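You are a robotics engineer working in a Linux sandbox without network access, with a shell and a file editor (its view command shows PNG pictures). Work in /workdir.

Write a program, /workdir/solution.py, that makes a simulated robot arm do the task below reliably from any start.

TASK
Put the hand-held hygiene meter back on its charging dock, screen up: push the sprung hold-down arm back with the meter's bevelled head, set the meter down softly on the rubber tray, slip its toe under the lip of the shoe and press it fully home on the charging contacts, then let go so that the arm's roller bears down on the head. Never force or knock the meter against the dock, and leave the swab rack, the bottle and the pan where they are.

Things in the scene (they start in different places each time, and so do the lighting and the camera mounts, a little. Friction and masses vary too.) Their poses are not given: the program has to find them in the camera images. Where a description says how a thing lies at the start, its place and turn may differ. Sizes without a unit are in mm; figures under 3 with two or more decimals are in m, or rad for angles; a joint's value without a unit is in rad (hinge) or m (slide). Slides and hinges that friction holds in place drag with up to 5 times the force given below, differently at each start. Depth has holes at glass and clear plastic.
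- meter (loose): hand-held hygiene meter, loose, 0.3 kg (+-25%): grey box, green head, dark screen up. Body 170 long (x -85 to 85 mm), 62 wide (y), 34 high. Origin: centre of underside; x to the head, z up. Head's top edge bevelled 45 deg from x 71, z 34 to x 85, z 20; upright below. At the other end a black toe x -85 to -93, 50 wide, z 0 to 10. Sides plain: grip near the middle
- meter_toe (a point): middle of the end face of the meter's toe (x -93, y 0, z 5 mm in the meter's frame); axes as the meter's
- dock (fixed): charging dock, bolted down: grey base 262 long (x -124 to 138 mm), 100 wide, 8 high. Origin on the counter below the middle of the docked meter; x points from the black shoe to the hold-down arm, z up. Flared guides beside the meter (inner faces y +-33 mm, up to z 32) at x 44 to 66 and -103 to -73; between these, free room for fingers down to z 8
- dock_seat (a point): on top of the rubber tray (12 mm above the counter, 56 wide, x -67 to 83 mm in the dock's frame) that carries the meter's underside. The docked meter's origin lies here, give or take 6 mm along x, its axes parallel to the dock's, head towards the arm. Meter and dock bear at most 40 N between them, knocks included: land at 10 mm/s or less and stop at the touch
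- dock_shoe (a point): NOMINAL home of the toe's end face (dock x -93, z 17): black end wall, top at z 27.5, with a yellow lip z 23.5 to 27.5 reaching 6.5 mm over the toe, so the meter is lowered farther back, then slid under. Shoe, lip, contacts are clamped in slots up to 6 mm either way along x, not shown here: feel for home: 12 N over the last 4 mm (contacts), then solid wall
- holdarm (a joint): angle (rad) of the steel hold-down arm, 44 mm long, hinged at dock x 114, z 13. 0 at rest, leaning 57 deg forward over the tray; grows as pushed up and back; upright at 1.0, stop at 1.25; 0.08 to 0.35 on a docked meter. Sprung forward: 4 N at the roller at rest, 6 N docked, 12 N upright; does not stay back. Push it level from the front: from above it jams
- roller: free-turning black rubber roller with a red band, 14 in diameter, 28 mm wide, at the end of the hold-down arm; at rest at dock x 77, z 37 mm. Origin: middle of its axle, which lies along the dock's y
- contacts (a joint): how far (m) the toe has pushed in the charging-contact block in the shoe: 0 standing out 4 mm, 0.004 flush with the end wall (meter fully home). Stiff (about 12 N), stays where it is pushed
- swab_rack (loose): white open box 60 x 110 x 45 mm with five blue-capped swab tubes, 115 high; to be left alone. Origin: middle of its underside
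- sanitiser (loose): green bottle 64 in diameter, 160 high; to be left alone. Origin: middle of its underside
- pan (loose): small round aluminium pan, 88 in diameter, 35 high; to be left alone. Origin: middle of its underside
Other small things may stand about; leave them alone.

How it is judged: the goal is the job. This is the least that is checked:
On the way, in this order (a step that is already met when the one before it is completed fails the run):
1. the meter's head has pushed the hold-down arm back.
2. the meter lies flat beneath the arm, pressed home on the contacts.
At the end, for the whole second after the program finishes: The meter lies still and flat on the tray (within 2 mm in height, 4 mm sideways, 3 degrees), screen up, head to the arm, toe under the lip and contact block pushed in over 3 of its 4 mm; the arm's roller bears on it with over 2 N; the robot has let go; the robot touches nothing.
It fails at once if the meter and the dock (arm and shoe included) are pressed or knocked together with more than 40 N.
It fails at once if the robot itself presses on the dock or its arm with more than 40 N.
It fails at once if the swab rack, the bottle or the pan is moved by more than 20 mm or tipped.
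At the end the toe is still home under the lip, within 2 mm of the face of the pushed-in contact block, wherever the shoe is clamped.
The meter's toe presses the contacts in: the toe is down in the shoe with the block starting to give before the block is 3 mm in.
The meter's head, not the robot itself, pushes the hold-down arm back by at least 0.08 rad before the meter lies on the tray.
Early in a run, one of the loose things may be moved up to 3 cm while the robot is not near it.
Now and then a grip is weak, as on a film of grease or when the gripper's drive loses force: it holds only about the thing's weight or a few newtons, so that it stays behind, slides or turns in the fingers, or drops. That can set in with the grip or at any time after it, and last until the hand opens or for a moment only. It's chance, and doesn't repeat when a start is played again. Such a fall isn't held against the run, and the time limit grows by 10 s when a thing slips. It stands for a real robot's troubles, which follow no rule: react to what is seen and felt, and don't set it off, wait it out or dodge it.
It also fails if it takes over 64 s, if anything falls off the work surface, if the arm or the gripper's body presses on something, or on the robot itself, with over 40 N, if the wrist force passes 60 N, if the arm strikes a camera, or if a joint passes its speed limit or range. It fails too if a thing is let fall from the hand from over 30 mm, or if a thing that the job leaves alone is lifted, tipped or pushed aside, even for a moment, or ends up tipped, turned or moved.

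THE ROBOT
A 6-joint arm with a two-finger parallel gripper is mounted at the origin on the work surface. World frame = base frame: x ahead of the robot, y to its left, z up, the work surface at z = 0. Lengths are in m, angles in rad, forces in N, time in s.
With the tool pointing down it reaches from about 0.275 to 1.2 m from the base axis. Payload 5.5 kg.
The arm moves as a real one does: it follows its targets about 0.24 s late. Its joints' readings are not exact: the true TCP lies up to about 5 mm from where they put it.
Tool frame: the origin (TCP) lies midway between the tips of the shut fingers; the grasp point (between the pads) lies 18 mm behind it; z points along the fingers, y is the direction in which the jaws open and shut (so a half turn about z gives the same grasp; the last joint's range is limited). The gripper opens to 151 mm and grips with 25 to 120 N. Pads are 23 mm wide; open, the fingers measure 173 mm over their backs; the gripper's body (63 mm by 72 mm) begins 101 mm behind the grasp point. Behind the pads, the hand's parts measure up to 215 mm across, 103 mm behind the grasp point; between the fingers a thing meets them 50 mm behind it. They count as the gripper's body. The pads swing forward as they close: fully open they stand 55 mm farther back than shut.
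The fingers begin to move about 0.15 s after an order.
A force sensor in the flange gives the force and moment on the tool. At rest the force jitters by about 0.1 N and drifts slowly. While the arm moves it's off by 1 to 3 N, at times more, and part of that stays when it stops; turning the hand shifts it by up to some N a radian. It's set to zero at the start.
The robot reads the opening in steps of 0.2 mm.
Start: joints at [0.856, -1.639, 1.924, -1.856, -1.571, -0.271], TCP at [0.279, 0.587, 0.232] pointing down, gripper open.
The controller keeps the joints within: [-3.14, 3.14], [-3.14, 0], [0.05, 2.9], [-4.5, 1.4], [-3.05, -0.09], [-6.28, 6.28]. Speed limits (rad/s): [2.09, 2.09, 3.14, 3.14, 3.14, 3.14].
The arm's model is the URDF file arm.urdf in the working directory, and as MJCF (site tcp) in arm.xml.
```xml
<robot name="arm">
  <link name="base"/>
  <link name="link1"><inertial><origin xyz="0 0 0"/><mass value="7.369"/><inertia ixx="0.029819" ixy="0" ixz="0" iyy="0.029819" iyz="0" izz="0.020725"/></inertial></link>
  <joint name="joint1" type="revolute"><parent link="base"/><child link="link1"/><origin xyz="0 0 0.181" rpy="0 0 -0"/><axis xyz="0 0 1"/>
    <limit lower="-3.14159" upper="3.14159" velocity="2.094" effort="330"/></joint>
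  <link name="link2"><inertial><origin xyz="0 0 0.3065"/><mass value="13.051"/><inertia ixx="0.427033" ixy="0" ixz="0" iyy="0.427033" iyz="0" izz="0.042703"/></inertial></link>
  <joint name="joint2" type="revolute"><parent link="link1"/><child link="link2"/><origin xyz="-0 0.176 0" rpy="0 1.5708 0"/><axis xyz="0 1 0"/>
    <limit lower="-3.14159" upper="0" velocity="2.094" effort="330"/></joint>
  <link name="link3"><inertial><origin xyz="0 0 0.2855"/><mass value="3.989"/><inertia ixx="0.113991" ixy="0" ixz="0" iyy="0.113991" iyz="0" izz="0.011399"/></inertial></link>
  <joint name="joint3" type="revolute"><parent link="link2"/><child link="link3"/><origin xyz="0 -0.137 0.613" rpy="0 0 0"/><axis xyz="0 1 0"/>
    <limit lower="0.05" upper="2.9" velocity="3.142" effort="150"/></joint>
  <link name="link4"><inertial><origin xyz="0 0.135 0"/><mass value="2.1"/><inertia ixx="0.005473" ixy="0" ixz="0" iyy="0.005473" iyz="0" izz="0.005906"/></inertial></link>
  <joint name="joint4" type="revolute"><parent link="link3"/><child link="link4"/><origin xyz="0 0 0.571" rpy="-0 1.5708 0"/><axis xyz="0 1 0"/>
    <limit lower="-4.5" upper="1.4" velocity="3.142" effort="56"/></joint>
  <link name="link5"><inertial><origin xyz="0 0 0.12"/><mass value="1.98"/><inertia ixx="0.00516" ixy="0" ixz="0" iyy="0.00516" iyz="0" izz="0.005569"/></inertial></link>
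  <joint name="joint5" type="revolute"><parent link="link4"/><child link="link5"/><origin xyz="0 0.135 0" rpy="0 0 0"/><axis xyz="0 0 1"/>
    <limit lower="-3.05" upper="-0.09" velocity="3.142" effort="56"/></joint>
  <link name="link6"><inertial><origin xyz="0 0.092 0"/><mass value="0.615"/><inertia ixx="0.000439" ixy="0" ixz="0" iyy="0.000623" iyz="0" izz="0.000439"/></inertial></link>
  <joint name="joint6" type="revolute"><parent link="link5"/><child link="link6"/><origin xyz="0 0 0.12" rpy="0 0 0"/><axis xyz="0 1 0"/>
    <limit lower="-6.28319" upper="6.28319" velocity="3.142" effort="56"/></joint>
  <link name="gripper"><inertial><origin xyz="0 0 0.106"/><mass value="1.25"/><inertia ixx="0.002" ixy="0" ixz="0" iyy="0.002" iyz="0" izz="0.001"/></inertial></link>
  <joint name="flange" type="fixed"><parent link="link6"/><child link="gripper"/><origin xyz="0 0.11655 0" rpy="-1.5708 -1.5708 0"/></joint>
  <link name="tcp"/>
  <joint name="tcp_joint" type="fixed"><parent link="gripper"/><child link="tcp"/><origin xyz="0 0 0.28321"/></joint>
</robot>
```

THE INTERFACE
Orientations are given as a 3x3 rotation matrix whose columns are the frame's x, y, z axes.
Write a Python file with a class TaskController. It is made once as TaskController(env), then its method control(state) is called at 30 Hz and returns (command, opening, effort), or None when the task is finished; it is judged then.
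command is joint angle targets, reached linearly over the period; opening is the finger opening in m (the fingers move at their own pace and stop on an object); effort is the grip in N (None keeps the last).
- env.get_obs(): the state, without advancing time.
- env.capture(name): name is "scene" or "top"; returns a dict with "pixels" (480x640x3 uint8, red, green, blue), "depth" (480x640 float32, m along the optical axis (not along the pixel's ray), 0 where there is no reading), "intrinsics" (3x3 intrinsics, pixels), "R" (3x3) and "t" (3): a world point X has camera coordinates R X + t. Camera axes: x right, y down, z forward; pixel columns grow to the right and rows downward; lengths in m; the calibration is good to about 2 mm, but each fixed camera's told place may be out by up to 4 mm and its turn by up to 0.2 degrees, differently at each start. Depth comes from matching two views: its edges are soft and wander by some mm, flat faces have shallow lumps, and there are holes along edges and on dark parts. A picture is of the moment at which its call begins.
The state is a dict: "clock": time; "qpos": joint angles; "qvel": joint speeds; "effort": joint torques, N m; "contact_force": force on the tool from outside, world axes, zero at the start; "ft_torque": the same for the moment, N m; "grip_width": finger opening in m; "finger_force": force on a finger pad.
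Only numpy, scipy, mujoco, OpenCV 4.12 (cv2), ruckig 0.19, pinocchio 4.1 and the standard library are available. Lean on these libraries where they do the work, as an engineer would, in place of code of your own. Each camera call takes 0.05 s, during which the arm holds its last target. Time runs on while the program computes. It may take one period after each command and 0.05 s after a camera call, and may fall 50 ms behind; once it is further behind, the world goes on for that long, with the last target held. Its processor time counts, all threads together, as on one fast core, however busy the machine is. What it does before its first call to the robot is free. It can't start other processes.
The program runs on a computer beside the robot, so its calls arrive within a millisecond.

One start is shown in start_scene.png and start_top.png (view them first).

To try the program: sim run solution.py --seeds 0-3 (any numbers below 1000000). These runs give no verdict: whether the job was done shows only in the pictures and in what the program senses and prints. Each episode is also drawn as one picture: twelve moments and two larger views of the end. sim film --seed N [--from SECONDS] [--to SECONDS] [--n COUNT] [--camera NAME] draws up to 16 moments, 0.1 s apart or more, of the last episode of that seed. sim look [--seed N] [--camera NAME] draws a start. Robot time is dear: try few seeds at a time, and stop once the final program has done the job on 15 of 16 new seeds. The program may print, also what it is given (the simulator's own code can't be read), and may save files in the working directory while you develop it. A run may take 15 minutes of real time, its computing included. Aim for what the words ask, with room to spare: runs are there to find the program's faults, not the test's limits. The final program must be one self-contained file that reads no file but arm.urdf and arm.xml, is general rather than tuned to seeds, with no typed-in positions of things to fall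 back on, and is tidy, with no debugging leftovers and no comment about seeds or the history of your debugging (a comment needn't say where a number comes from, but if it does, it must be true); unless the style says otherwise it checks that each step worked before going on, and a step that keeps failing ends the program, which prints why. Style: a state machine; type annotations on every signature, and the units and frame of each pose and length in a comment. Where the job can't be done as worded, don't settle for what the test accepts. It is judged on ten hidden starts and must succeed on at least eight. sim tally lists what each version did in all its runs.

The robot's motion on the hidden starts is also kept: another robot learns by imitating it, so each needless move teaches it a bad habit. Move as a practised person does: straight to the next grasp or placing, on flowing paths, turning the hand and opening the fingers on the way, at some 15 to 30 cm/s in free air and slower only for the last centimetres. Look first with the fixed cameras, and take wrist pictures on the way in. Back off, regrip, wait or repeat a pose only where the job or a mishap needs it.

```bash
cd /workdir; ls -la; cat arm.xml; sim --help; nproc
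```

View /workdir/start_scene.png

View /workdir/start_top.png

```text
total 836
drwxr-xr-x  3 agent agent   4096 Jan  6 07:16 .
drwxr-xr-x 23 root  root    4096 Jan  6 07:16 ..
-rw-r--r--  1 agent agent   2863 Jan  1  1970 arm.urdf
-rw-r--r--  1 agent agent   1917 Jan  1  1970 arm.xml
drwxr-xr-x  2 agent agent   4096 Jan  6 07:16 pics
-rw-r--r--  1 agent agent 439482 Jan  1  1970 start_scene.png
-rw-r--r--  1 agent agent 391706 Jan  1  1970 start_top.png
<mujoco model="arm">
  <compiler angle="radian" eulerseq="XYZ"/>
  <worldbody>
    <body name="link1" pos="0 0 0.181" euler="0 0 -0">
      <joint name="joint1" axis="0 0 1" range="-3.14159 3.14159" armature="7.42"/>
      <inertial pos="0 0 0" mass="7.369" fullinertia="0.029819 0.029819 0.020725 0 0 0"/>
      <body name="link2" pos="-0 0.176 0" euler="0 1.5708 0">
        <joint name="joint2" axis="0 1 0" range="-3.14159 0" armature="7.43"/>
        <inertial pos="0 0 0.3065" mass="13.051" fullinertia="0.427033 0.427033 0.042703 0 0 0"/>
        <body name="link3" pos="0 -0.137 0.613" euler="0 0 0">
          <joint name="joint3" axis="0 1 0" range="0.05 2.9" armature="2.79"/>
          <inertial pos="0 0 0.2855" mass="3.989" fullinertia="0.113991 0.113991 0.011399 0 0 0"/>
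          <body name="link4" pos="0 0 0.571" euler="-0 1.5708 0">
            <joint name="joint4" axis="0 1 0" range="-4.5 1.4" armature="0.85"/>
            <inertial pos="0 0.135 0" mass="2.1" fullinertia="0.005473 0.005473 0.005906 0 0 0"/>
            <body name="link5" pos="0 0.135 0" euler="0 0 0">
              <joint name="joint5" axis="0 0 1" range="-3.05 -0.09" armature="0.842"/>
              <inertial pos="0 0 0.12" mass="1.98" fullinertia="0.00516 0.00516 0.005569 0 0 0"/>
              <body name="link6" pos="0 0 0.12" euler="0 0 0">
                <joint name="joint6" axis="0 1 0" range="-6.28319 6.28319" armature="0.833"/>
                <inertial pos="0 0.092 0" mass="0.615" fullinertia="0.000439 0.000623 0.000439 0 0 0"/>
                <body name="gripper" pos="0 0.11655 0" euler="-1.5708 -1.5708 0">
                  <inertial pos="0 0 0.106" mass="1.25" diaginertia="0.002 0.002 0.001"/>
                  <site name="tcp" pos="0 0 0.28321"/>
                </body>
              </body>
            </body>
          </body>
        </body>
      </body>
    </body>
  </worldbody>
</mujoco>usage: sim [-h] {run,look,film,tally} ...

positional arguments:
  {run,look,film,tally}

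options:
  -h, --help            show this help message and exit
4
```

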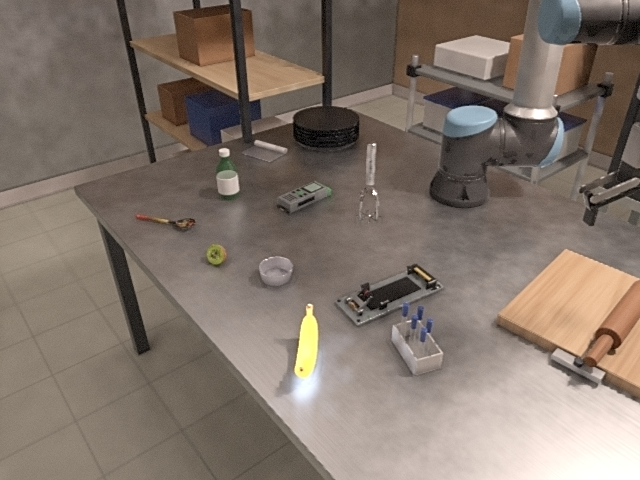

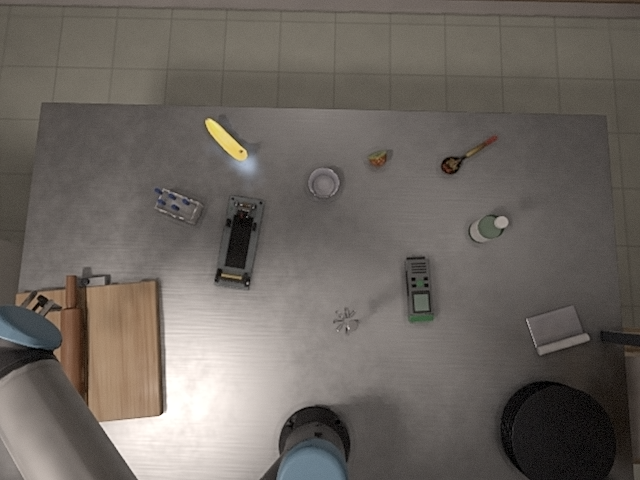

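```bash
cd /workdir; sim run --help; sim look --help; sim film --help; sim tally; ls pics; python3 -c "import sys;print(sys.version)"; python3 -c "import matplotlib; print(matplotlib.__version__)"; pip list 2>/dev/null
```

```text
usage: sim run [-h] [--seeds SEEDS] [--film] program

positional arguments:
  program

options:
  -h, --help     show this help message and exit
  --seeds SEEDS
  --film
usage: sim look [-h] [--seed SEED] [--camera CAMERA]

options:
  -h, --help       show this help message and exit
  --seed SEED
  --camera CAMERA
usage: sim film [-h] [--seed SEED] [--from START] [--to STOP] [--n N]
                [--camera CAMERA]

options:
  -h, --help       show this help message and exit
  --seed SEED
  --from START
  --to STOP
  --n N
  --camera CAMERA
no runs yet
3.13.15 (main, Aug  5 2026, 12:25:43) [GCC 15.3.0]
Traceback (most recent call last):
  File "<string>", line 1, in <module>
    import matplotlib; print(matplotlib.__version__)
    ^^^^^^^^^^^^^^^^^
ModuleNotFoundError: No module named 'matplotlib'
```

```bash
cd /workdir; mkdir -p data; cat > cap.py <<'E'
import numpy as np, pickle, time, os
class TaskController:
    def __init__(s, env):
        s.env=env
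        d={'obs':env.get_obs()}
        for n in ('top','scene'):
            d[n]=[env.capture(n) for _ in range(3)]
        k=int(abs(d['top'][0]['t'][0])*1e7)%100000
        pickle.dump(d,open(f'/workdir/data/cap_{k}.pkl','wb'))
        print(k,d['obs'])
        for n in ('top','scene'):
            c=d[n][0];print(n,c['intrinsics'],c['R'],-c['R'].T@c['t'])
    def control(s,st): return None
E
time sim run cap.py --seeds 0-7; ls data pics
```

```text
seed 0: ran (1.6 s)
  peaks (forces smoothed over 0.04 s; joint_speed as a share of its limit): {'wrist_N': 0.04, 'joint_speed': 0.0}
  printed:
    44871 {'clock': 0.0, 'qpos': array([ 0.8559983 , -1.63870076,  1.92420324, -1.85629933, -1.57080027,
           -0.27100441]), 'qvel': array([ 0.00074007, -0.00034854, -0.0013338 , -0.00027258, -0.00132995,
            0.00016274]), 'effort': array([ 5.57493077e-02, -3.98929935e+01, -4.72602628e+01, -4.62233673e+00,
           -1.65371830e-02,  2.59998426e-02]), 'contact_force': array([0., 0., 0.]), 'ft_torque': array([-3.94050646e-05, -5.54441848e-04,  3.35387640e-04]), 'finger_force': 0.0, 'grip_width': 0.150752}
    top [[423.05658069   0.         317.93003044]
     [  0.         423.05658069 239.94343327]
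     [  0.           0.           1.        ]] [[-0.00589068 -0.99998073  0.00196067]
     [-0.9870989   0.00550105 -0.1600172 ]
     [ 0.16000333 -0.00287798 -0.98711228]] [ 0.37330518 -0.00437185  1.18042218]
    scene [[531.55438471   0.         329.75964716]
     [  0.         531.55438471 241.60309857]
     [  0.           0.           1.        ]] [[-0.77502831  0.63188757  0.00701565]
     [ 0.36023194  0.45090188 -0.81665197]
     [-0.51919559 -0.63040114 -0.57708781]] [1.27471695 0.89890377 0.85900879]
seed 1: ran (1.6 s)
  peaks (forces smoothed over 0.04 s; joint_speed as a share of its limit): {'wrist_N': 0.04, 'joint_speed': 0.0}
  printed:
    44036 {'clock': 0.0, 'qpos': array([ 0.85600032, -1.63869891,  1.92420043, -1.85630134, -1.5707997 ,
           -0.27099907]), 'qvel': array([-4.47443142e-05,  2.04695486e-04, -1.16640997e-03,  1.52527872e-04,
            8.53941017e-04,  1.15299063e-03]), 'effort': array([  0.06982117, -39.97808595, -47.22814591,  -4.61269991,
             0.05516988,   0.06047205]), 'contact_force': array([0., 0., 0.]), 'ft_torque': array([0.0064263 , 0.00428395, 0.0024215 ]), 'finger_force': 0.0, 'grip_width': 0.150752}
    top [[423.05658069   0.         317.93003044]
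     [  0.         423.05658069 239.94343327]
     [  0.           0.           1.        ]] [[-0.02031929 -0.99979214 -0.0016747 ]
     [-0.98567899  0.02031287 -0.16740466]
     [ 0.16740388 -0.00175083 -0.98588685]] [0.35738384 0.00512705 1.20372191]
    scene [[531.55438471   0.         329.75964716]
     [  0.         531.55438471 241.60309857]
     [  0.           0.           1.        ]] [[-0.7636063   0.64565712  0.00568421]
     [ 0.36330669  0.43692018 -0.82286634]
     [-0.53377305 -0.6262808  -0.56820655]] [1.27705361 0.87464934 0.8241082 ]
seed 2: ran (1.6 s)
  peaks (forces smoothed over 0.04 s; joint_speed as a share of its limit): {'wrist_N': 0.04, 'joint_speed': 0.0}
  printed:
    56775 {'clock': 0.0, 'qpos': array([ 0.85600304, -1.63869884,  1.92420173, -1.85629952, -1.5708019 ,
           -0.27099745]), 'qvel': array([-0.00018627, -0.00050388,  0.00052443,  0.00060924,  0.00030403,
           -0.00067177]), 'effort': array([ 5.59824227e-02, -4.00352860e+01, -4.72627987e+01, -4.62363035e+00,
           -1.06490708e-02, -4.66998535e-02]), 'contact_force': array([0., 0., 0.]), 'ft_torque': array([-9.86509391e-05,  9.33600452e-04,  7.04021987e-04]), 'finger_force': 0.0, 'grip_width': 0.150752}
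    top [[423.05658069   0.         317.93003044]
     [  0.         423.05658069 239.94343327]
     [  0.           0.           1.        ]] [[ 0.01233415 -0.99953494  0.02788868]
     [-0.9866722  -0.01669165 -0.16186216]
     [ 0.16225239 -0.02552055 -0.98641921]] [0.36689732 0.02255802 1.20836648]
    scene [[531.55438471   0.         329.75964716]
     [  0.         531.55438471 241.60309857]
     [  0.           0.           1.        ]] [[-0.76771026  0.64042532 -0.02182558]
     [ 0.37675411  0.42355912 -0.8238046 ]
     [-0.5183409  -0.64066612 -0.56645356]] [1.29406753 0.90483625 0.84583982]
seed 3: ran (1.6 s)
  peaks (forces smoothed over 0.04 s; joint_speed as a share of its limit): {'wrist_N': 0.04, 'joint_speed': 0.0}
  printed:
    75204 {'clock': 0.0, 'qpos': array([ 0.85600108, -1.6386992 ,  1.92419971, -1.85629975, -1.57079698,
           -0.27100013]), 'qvel': array([-3.73172551e-04,  5.71679233e-04, -7.30728720e-05,  8.35152430e-04,
           -6.07846812e-04, -4.05249745e-04]), 'effort': array([ 1.67076882e-03, -4.01313879e+01, -4.72774178e+01, -4.55082897e+00,
            1.99723230e-02, -9.26237578e-03]), 'contact_force': array([0., 0., 0.]), 'ft_torque': array([-0.00505907,  0.00079239,  0.00385665]), 'finger_force': 0.0, 'grip_width': 0.150752}
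    top [[423.05658069   0.         317.93003044]
     [  0.         423.05658069 239.94343327]
     [  0.           0.           1.        ]] [[ 0.02315362 -0.9996982  -0.00821057]
     [-0.9907327  -0.02184495 -0.13405791]
     [ 0.13383809  0.0112384  -0.99093949]] [0.38121126 0.00643474 1.20747672]
    scene [[531.55438471   0.         329.75964716]
     [  0.         531.55438471 241.60309857]
     [  0.           0.           1.        ]] [[-0.76910734  0.63908724 -0.00643361]
     [ 0.36970418  0.43666289 -0.82014898]
     [-0.52133743 -0.63316113 -0.57211386]] [1.29323923 0.88755681 0.84789108]
seed 4: ran (1.6 s)
  peaks (forces smoothed over 0.04 s; joint_speed as a share of its limit): {'wrist_N': 0.04, 'joint_speed': 0.0}
  printed:
    66845 {'clock': 0.0, 'qpos': array([ 0.8560008 , -1.63869882,  1.92420116, -1.85629813, -1.57079928,
           -0.27100027]), 'qvel': array([ 4.85134955e-05,  2.73379153e-04, -5.20082140e-04, -3.06823970e-04,
           -9.07460886e-04,  4.32698868e-04]), 'effort': array([ 4.46656589e-02, -4.00856345e+01, -4.72777084e+01, -4.59789702e+00,
           -6.86819566e-02, -3.54664708e-02]), 'contact_force': array([0., 0., 0.]), 'ft_torque': array([ 0.00089744, -0.00167851,  0.0078546 ]), 'finger_force': 0.0, 'grip_width': 0.150752}
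    top [[423.05658069   0.         317.93003044]
     [  0.         423.05658069 239.94343327]
     [  0.           0.           1.        ]] [[ 0.01445176 -0.99977412 -0.01558358]
     [-0.98509041 -0.01156401 -0.17164837]
     [ 0.17142939  0.01783186 -0.98503502]] [ 0.35952182 -0.00690991  1.20566615]
    scene [[531.55438471   0.         329.75964716]
     [  0.         531.55438471 241.60309857]
     [  0.           0.           1.        ]] [[-0.75857752  0.65154467 -0.00704953]
     [ 0.36901391  0.42066676 -0.82877513]
     [-0.53701851 -0.63129155 -0.55953739]] [1.29012174 0.91315416 0.84625665]
seed 5: ran (1.6 s)
  peaks (forces smoothed over 0.04 s; joint_speed as a share of its limit): {'wrist_N': 0.04, 'joint_speed': 0.0}
  printed:
    27478 {'clock': 0.0, 'qpos': array([ 0.85600124, -1.63870096,  1.92420063, -1.85630283, -1.57079889,
           -0.27100281]), 'qvel': array([ 4.80937564e-04,  1.20238755e-03, -7.50570745e-04, -8.13180282e-04,
           -3.38679496e-05,  1.44892062e-04]), 'effort': array([ 5.10843194e-02, -4.02045663e+01, -4.73427042e+01, -4.56798817e+00,
           -8.60983830e-02,  3.02542062e-02]), 'contact_force': array([0., 0., 0.]), 'ft_torque': array([-0.0075592 , -0.00265865, -0.0006449 ]), 'finger_force': 0.0, 'grip_width': 0.150752}
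    top [[423.05658069   0.         317.93003044]
     [  0.         423.05658069 239.94343327]
     [  0.           0.           1.        ]] [[-0.01467785 -0.99975643  0.01648179]
     [-0.98788237  0.01195245 -0.15474355]
     [ 0.15450886 -0.01855337 -0.98781718]] [0.36811497 0.01702424 1.19376536]
    scene [[531.55438471   0.         329.75964716]
     [  0.         531.55438471 241.60309857]
     [  0.           0.           1.        ]] [[-0.78744724  0.61607912  0.0193226 ]
     [ 0.33686121  0.45639189 -0.82354779]
     [-0.51618928 -0.6419914  -0.5669177 ]] [1.28020246 0.88471632 0.84722286]
seed 6: ran (1.6 s)
  peaks (forces smoothed over 0.04 s; joint_speed as a share of its limit): {'wrist_N': 0.04, 'joint_speed': 0.0}
  printed:
    33049 {'clock': 0.0, 'qpos': array([ 0.85599812, -1.63870129,  1.92420056, -1.85630062, -1.57080257,
           -0.2709978 ]), 'qvel': array([-0.00044098,  0.00098312, -0.00011366, -0.00039643, -0.00074723,
            0.00051737]), 'effort': array([ 2.44873624e-02, -4.00924835e+01, -4.72670921e+01, -4.53708593e+00,
            5.14540633e-02,  2.90600604e-02]), 'contact_force': array([0., 0., 0.]), 'ft_torque': array([ 0.00093497, -0.00505873,  0.00348818]), 'finger_force': 0.0, 'grip_width': 0.150752}
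    top [[423.05658069   0.         317.93003044]
     [  0.         423.05658069 239.94343327]
     [  0.           0.           1.        ]] [[ 9.63345424e-03 -9.99953596e-01  5.46014442e-05]
     [-9.89682205e-01 -9.54230696e-03 -1.42961805e-01]
     [ 1.42955692e-01  1.32317793e-03 -9.89728205e-01]] [ 0.39587361 -0.00942649  1.19467385]
    scene [[531.55438471   0.         329.75964716]
     [  0.         531.55438471 241.60309857]
     [  0.           0.           1.        ]] [[-0.76906031  0.63917318  0.00197198]
     [ 0.3679344   0.44522134 -0.81633463]
     [-0.52265717 -0.627085   -0.57757586]] [1.27618924 0.88969067 0.85230318]
seed 7: ran (1.6 s)
  peaks (forces smoothed over 0.04 s; joint_speed as a share of its limit): {'wrist_N': 0.04, 'joint_speed': 0.0}
  printed:
    23089 {'clock': 0.0, 'qpos': array([ 0.85599886, -1.63869875,  1.92420013, -1.8563036 , -1.57079926,
           -0.27100215]), 'qvel': array([-2.80010471e-04,  4.75051252e-05, -1.37308927e-04,  3.01969041e-04,
            5.57406160e-04, -4.93282795e-04]), 'effort': array([ 4.29806913e-02, -4.00193215e+01, -4.73196884e+01, -4.47520091e+00,
           -6.03711836e-02, -9.01998844e-02]), 'contact_force': array([0., 0., 0.]), 'ft_torque': array([ 0.00596134, -0.00207787, -0.00550413]), 'finger_force': 0.0, 'grip_width': 0.150752}
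    top [[423.05658069   0.         317.93003044]
     [  0.         423.05658069 239.94343327]
     [  0.           0.           1.        ]] [[ 0.02769394 -0.99953786 -0.01253421]
     [-0.98481839 -0.02513225 -0.17175888]
     [ 0.17136449  0.0171006  -0.98505928]] [ 0.35698193 -0.00267111  1.18596319]
    scene [[531.55438471   0.         329.75964716]
     [  0.         531.55438471 241.60309857]
     [  0.           0.           1.        ]] [[-0.76812315  0.63993201 -0.02176802]
     [ 0.37360026  0.42031194 -0.82689825]
     [-0.5200093  -0.64329223 -0.5619301 ]] [1.26757886 0.88180116 0.82238659]
8 run
data:
cap_23089.pkl
cap_27478.pkl
cap_33049.pkl
cap_44036.pkl
cap_44871.pkl
cap_56775.pkl
cap_66845.pkl
cap_75204.pkl

pics:

real	0m31.541s
user	0m0.037s
sys	0m0.026s
```

```bash
cd /workdir; i=0; for k in 44871 44036 56775 75204 66845 27478 33049 23089; do mv data/cap_$k.pkl data/s$i.pkl; i=$((i+1)); done
cat > v.py <<'E'
import numpy as np,pickle,cv2
def load(i): return pickle.load(open(f'data/s{i}.pkl','rb'))
def cloud(c):
    K=c['intrinsics'];v,u=np.mgrid[:480,:640];d=c['depth']
    P=np.stack([(u-K[0,2])/K[0,0]*d,(v-K[1,2])/K[1,1]*d,d],-1)
    return (P-c['t'])@c['R']
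if __name__=='__main__':
  for n in('top','scene'):
    ims=[load(i)[n][0]['pixels'][...,::-1] for i in range(8)]
    cv2.imwrite(f'pics/{n}.png',np.vstack([np.hstack(ims[k:k+3]+[ims[0]*0]*(3-len(ims[k:k+3]))) for k in(0,3,6)]))
  d=load(0);o=[]
  for n in('top','scene'):
    c=d[n][0];z=cloud(c)[...,2]
    im=cv2.applyColorMap(np.clip((z+.01)/.06*255,0,255).astype('u1'),cv2.COLORMAP_TURBO);im[c['depth']==0]=0
    o.append(im)
    print(n,np.nanstd(np.where((d[n][1]['depth']>0)&(c['depth']>0),d[n][1]['depth']-c['depth'],np.nan)[250:350,250:400]), np.std(d[n][1]['pixels'].astype(float)-c['pixels']))
  cv2.imwrite('pics/d.png',cv2.resize(np.hstack(o),None,fx=1.5,fy=1.5,interpolation=0))
E
python3 v.py
```

View /workdir/pics/top.png

View /workdir/pics/scene.png

View /workdir/pics/d.png

```text
top 0.0035887146 2.9829784390115486
scene 0.005327381 3.4135477738630886
```

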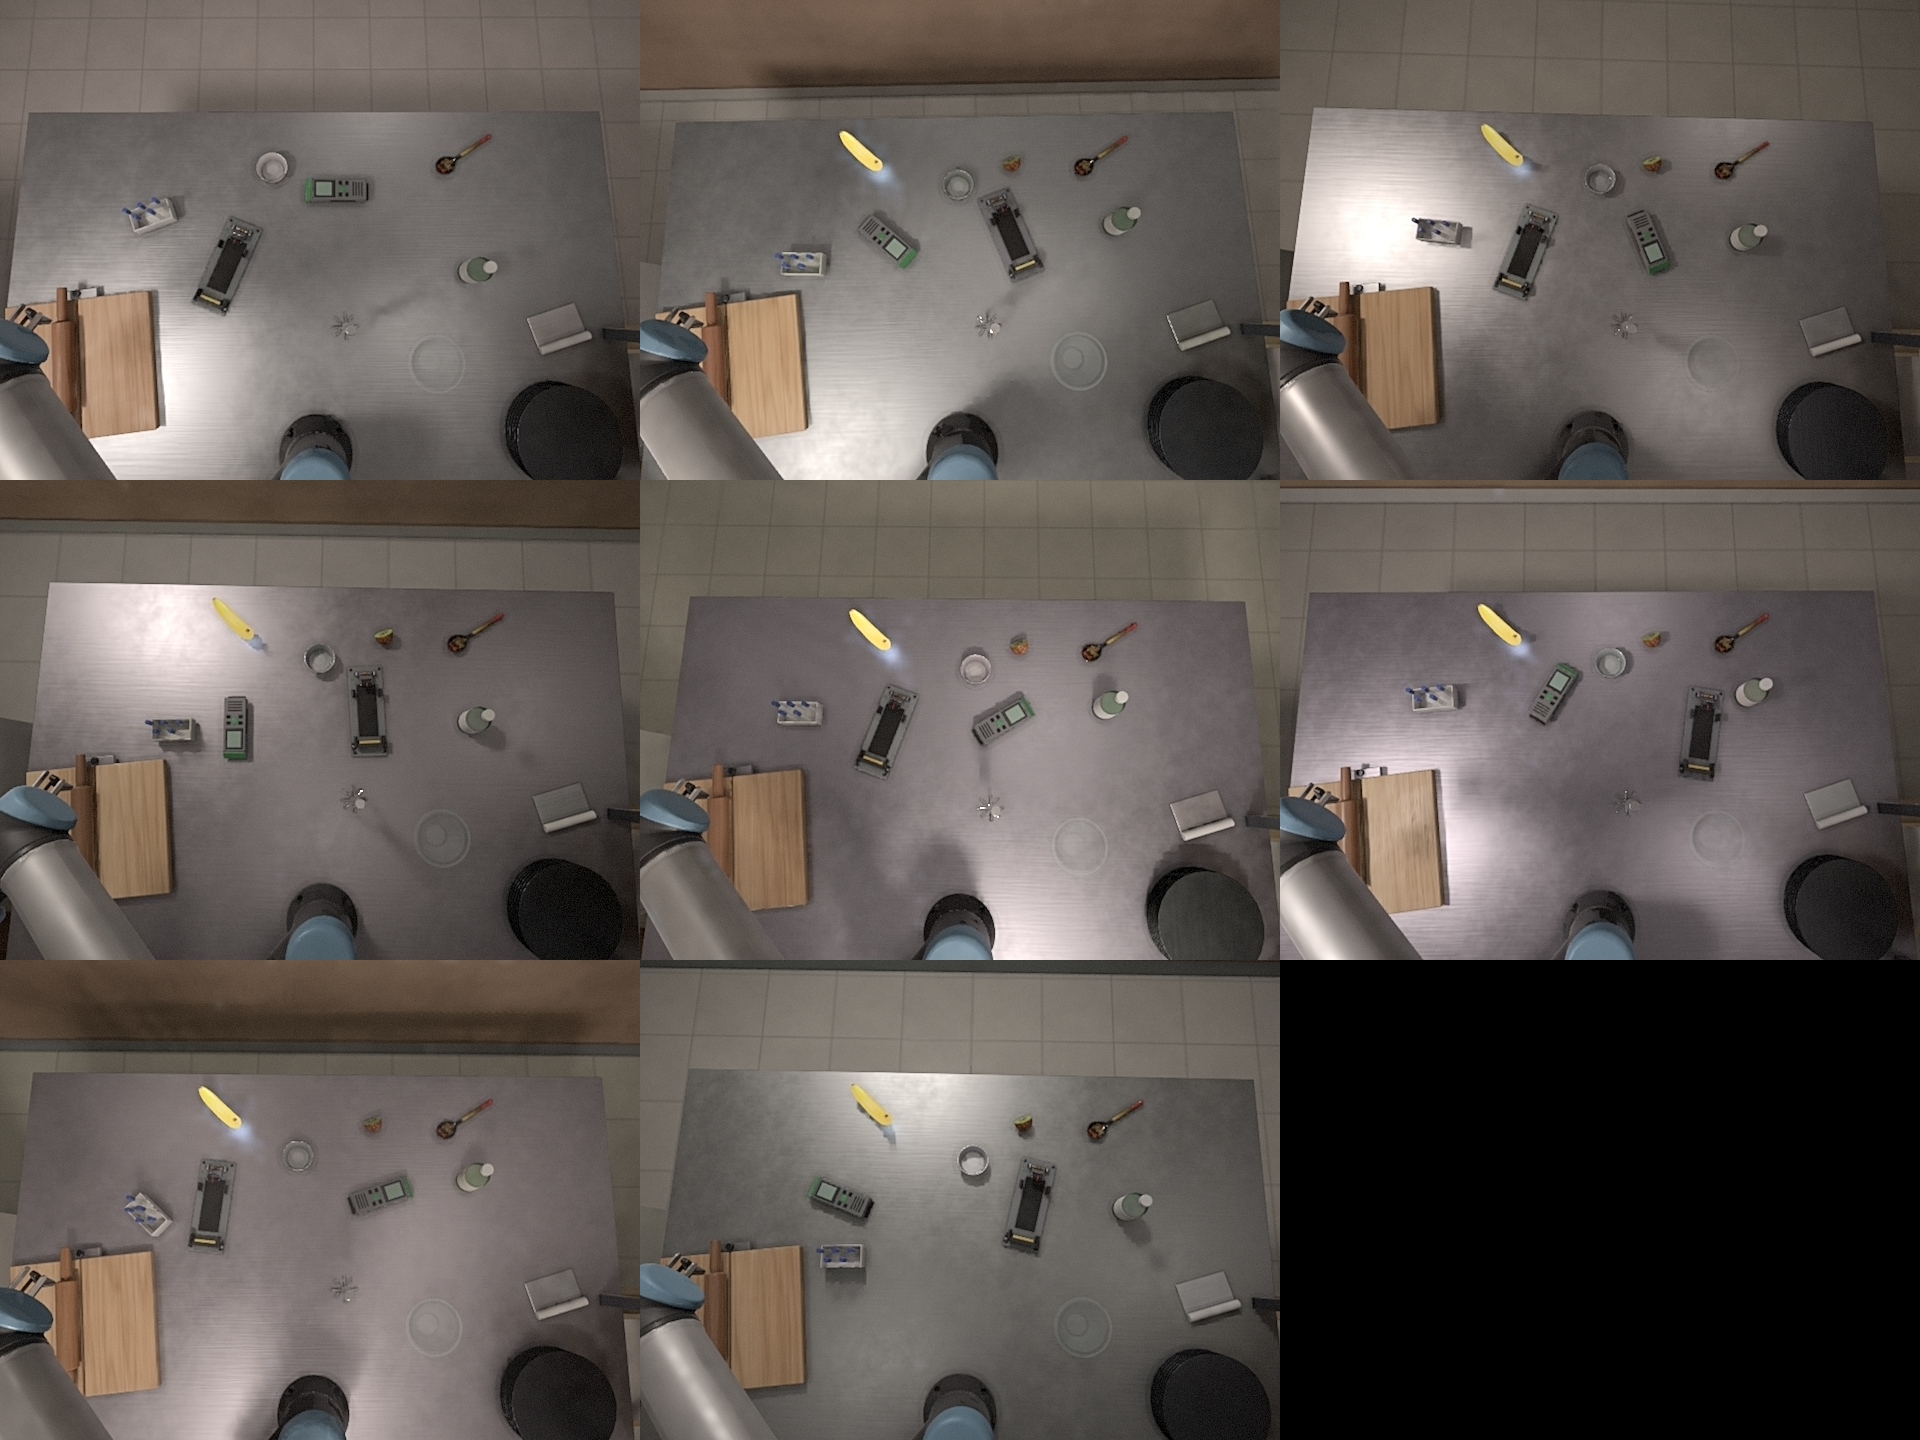

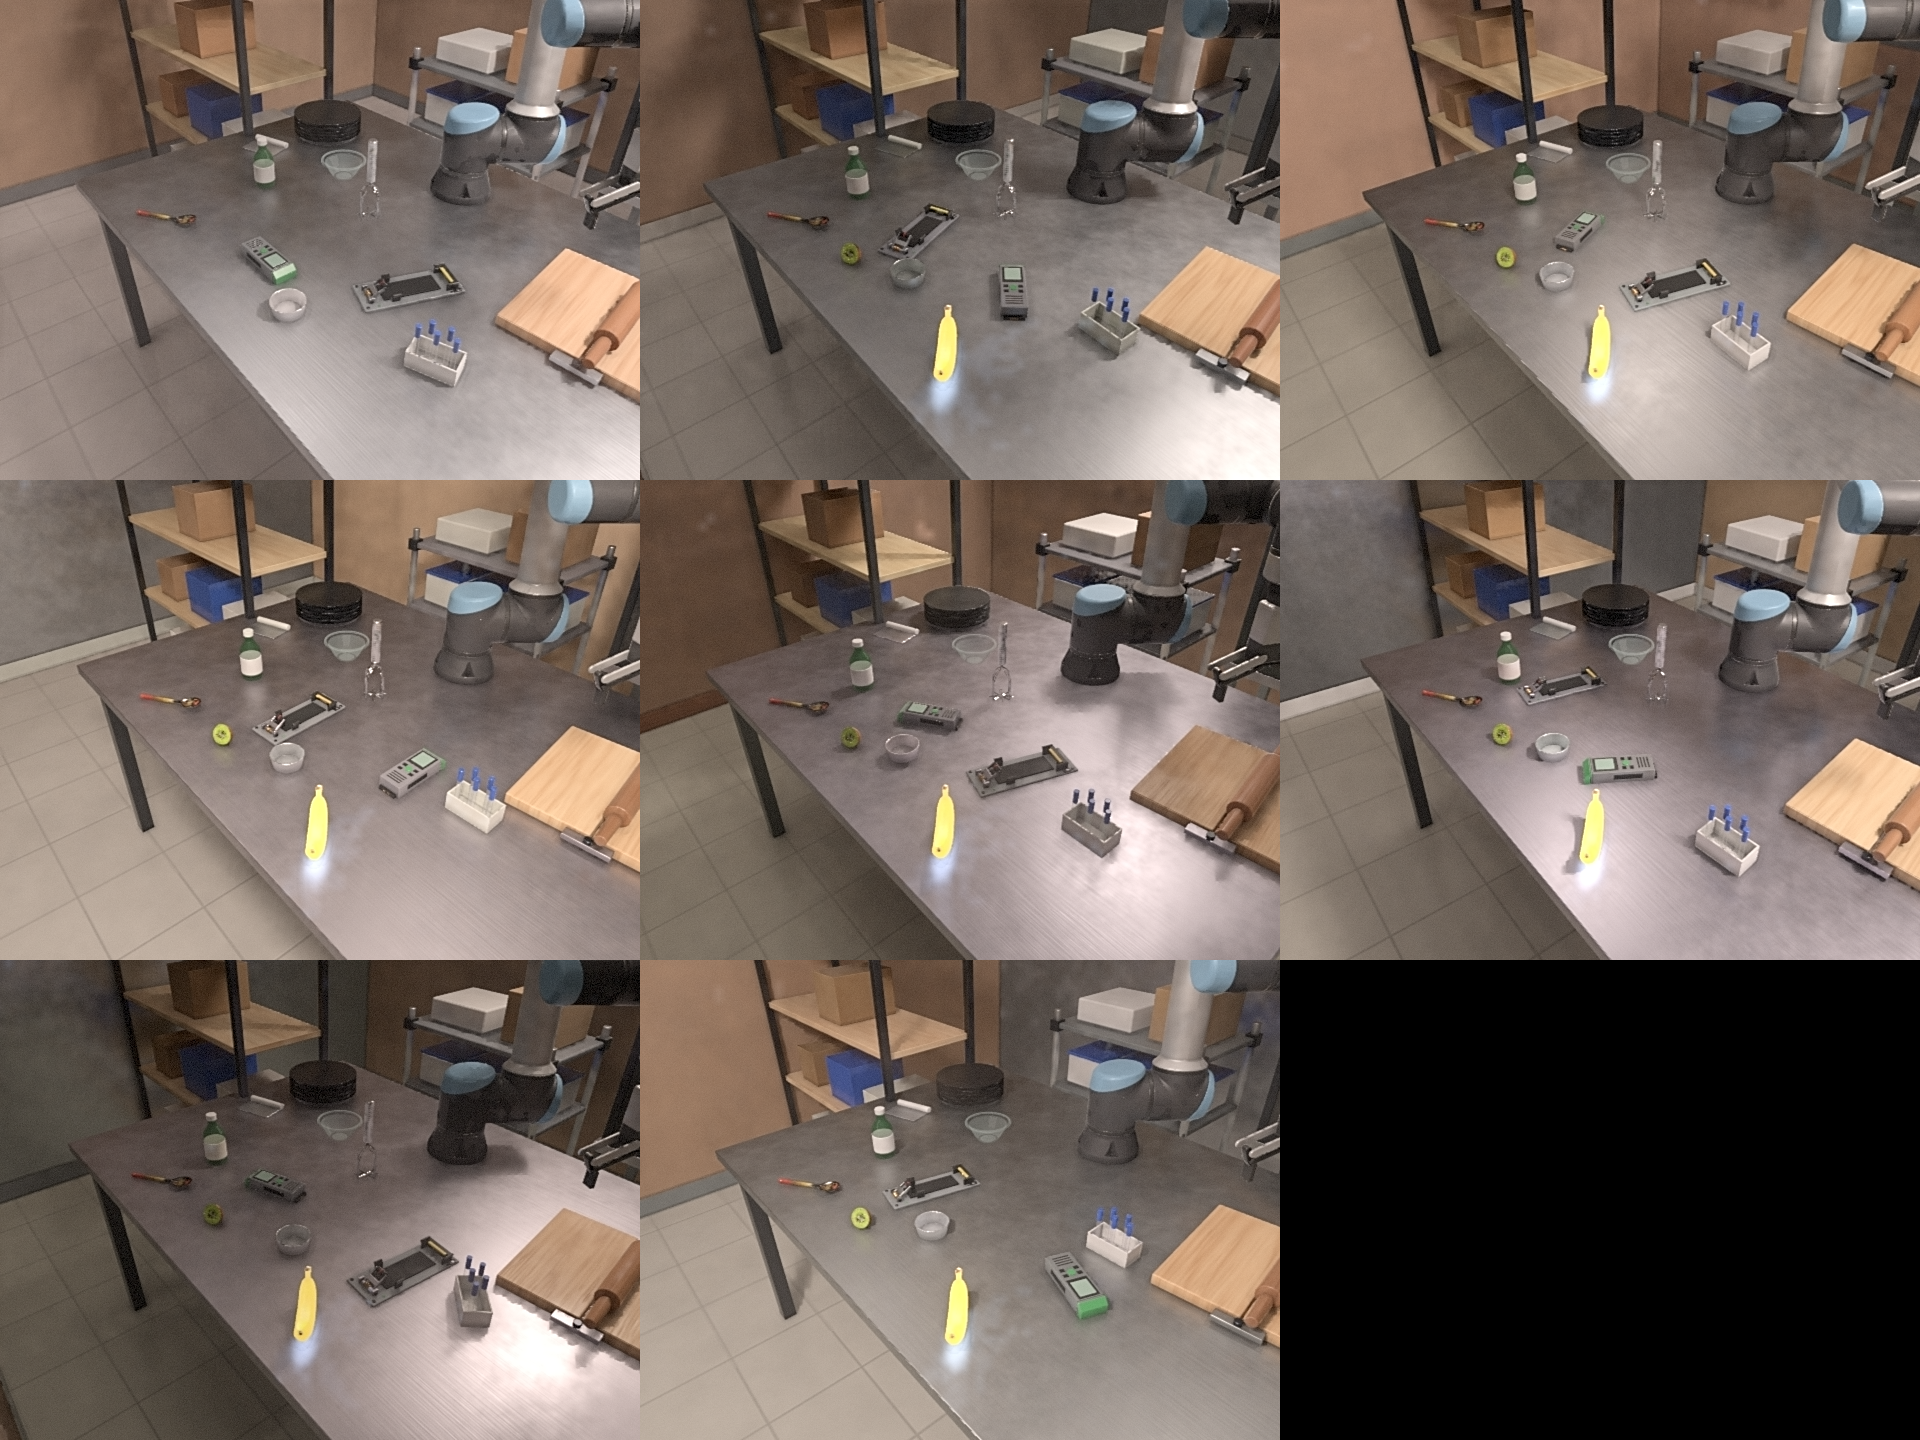

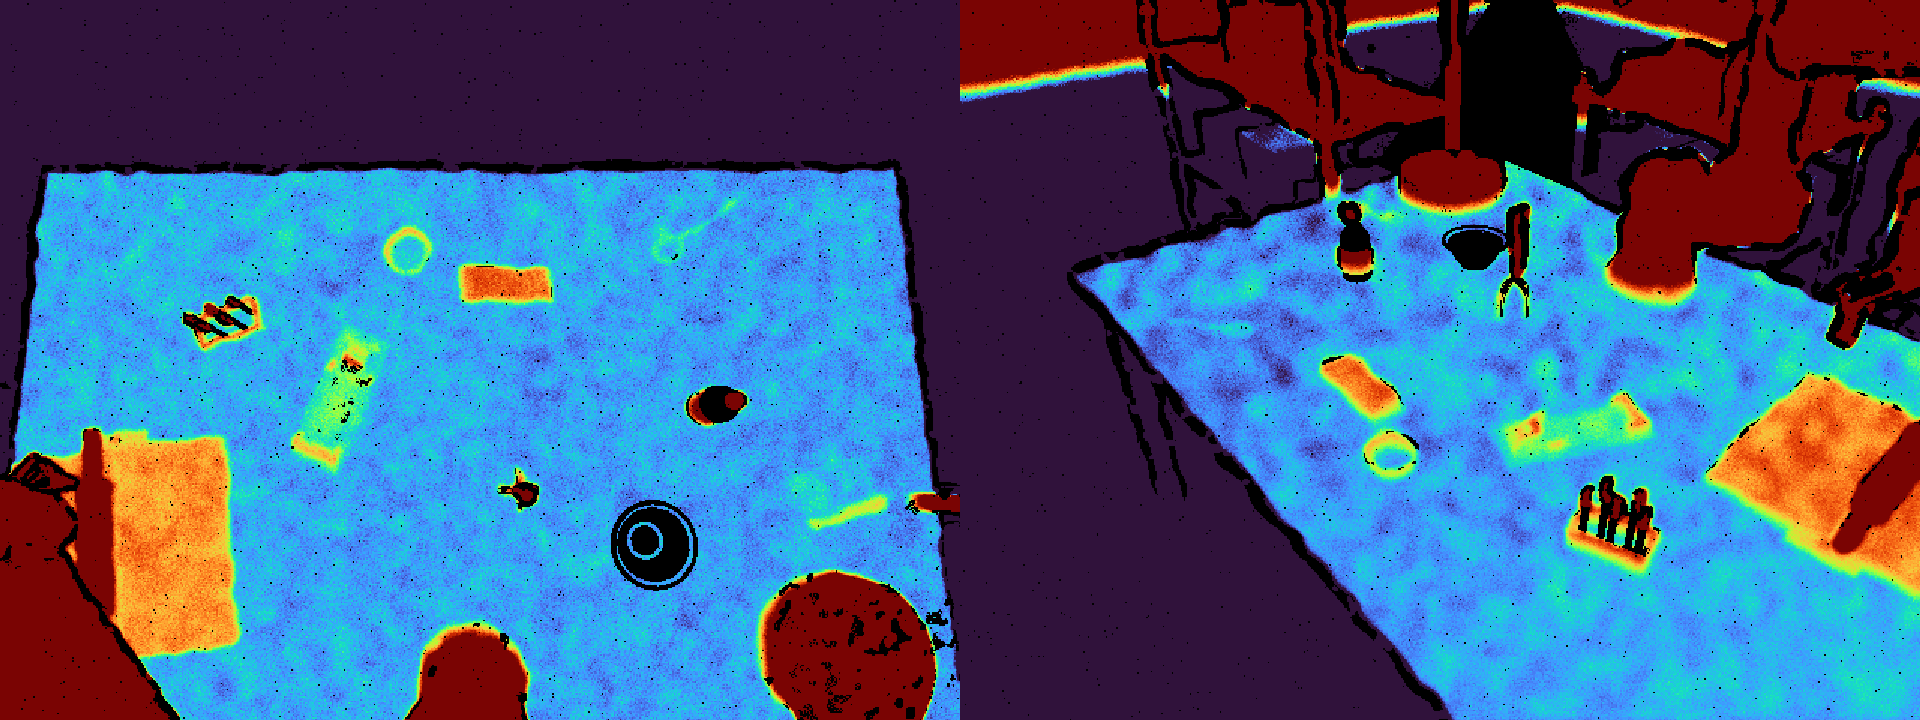

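```bash
cd /workdir; cat > z.py <<'E'
from v import *
dock={0:(228,265),1:(370,235),2:(246,251),3:(368,232),4:(246,252),5:(421,253),6:(213,246),7:(389,245)}
met={0:(336,189),1:(248,240),2:(369,241),3:(236,248),4:(363,239),5:(275,213),6:(380,235),7:(200,238)}
def hit(c,uv,z):
    K=c['intrinsics'];r=c['R'].T@np.linalg.solve(K,[*uv,1]);o=-c['R'].T@c['t'];return o+r*(z-o[2])/r[2]
def proj(c,X):
    p=c['intrinsics']@(c['R']@X+c['t']);return p[:2]/p[2]
for nm,D,z,h in(('dock',dock,.01,58),('met',met,.03,44)):
  rows=[]
  for n in('top','scene'):
    r=[]
    for i in(0,2,3,6):
        d=load(i);X=hit(d['top'][0],D[i],z);u=proj(d[n][0],X)
        im=np.mean([c['pixels'] for c in d[n]],0).astype('u1')[...,::-1]
        r.append(cv2.resize(cv2.getRectSubPix(np.ascontiguousarray(im),(2*h,2*h),(round(u[0])+.5,round(u[1])+.5)),(480,480),interpolation=cv2.INTER_CUBIC))
    rows.append(np.hstack(r))
  cv2.imwrite(f'pics/{nm}.png',np.clip(np.vstack(rows)*1.4,0,255))
E
python3 z.py
```

View /workdir/pics/dock.png

View /workdir/pics/met.png

```text
[ WARN:0@0.894] global loadsave.cpp:1063 imwrite_ Unsupported depth image for selected encoder is fallbacked to CV_8U.
```

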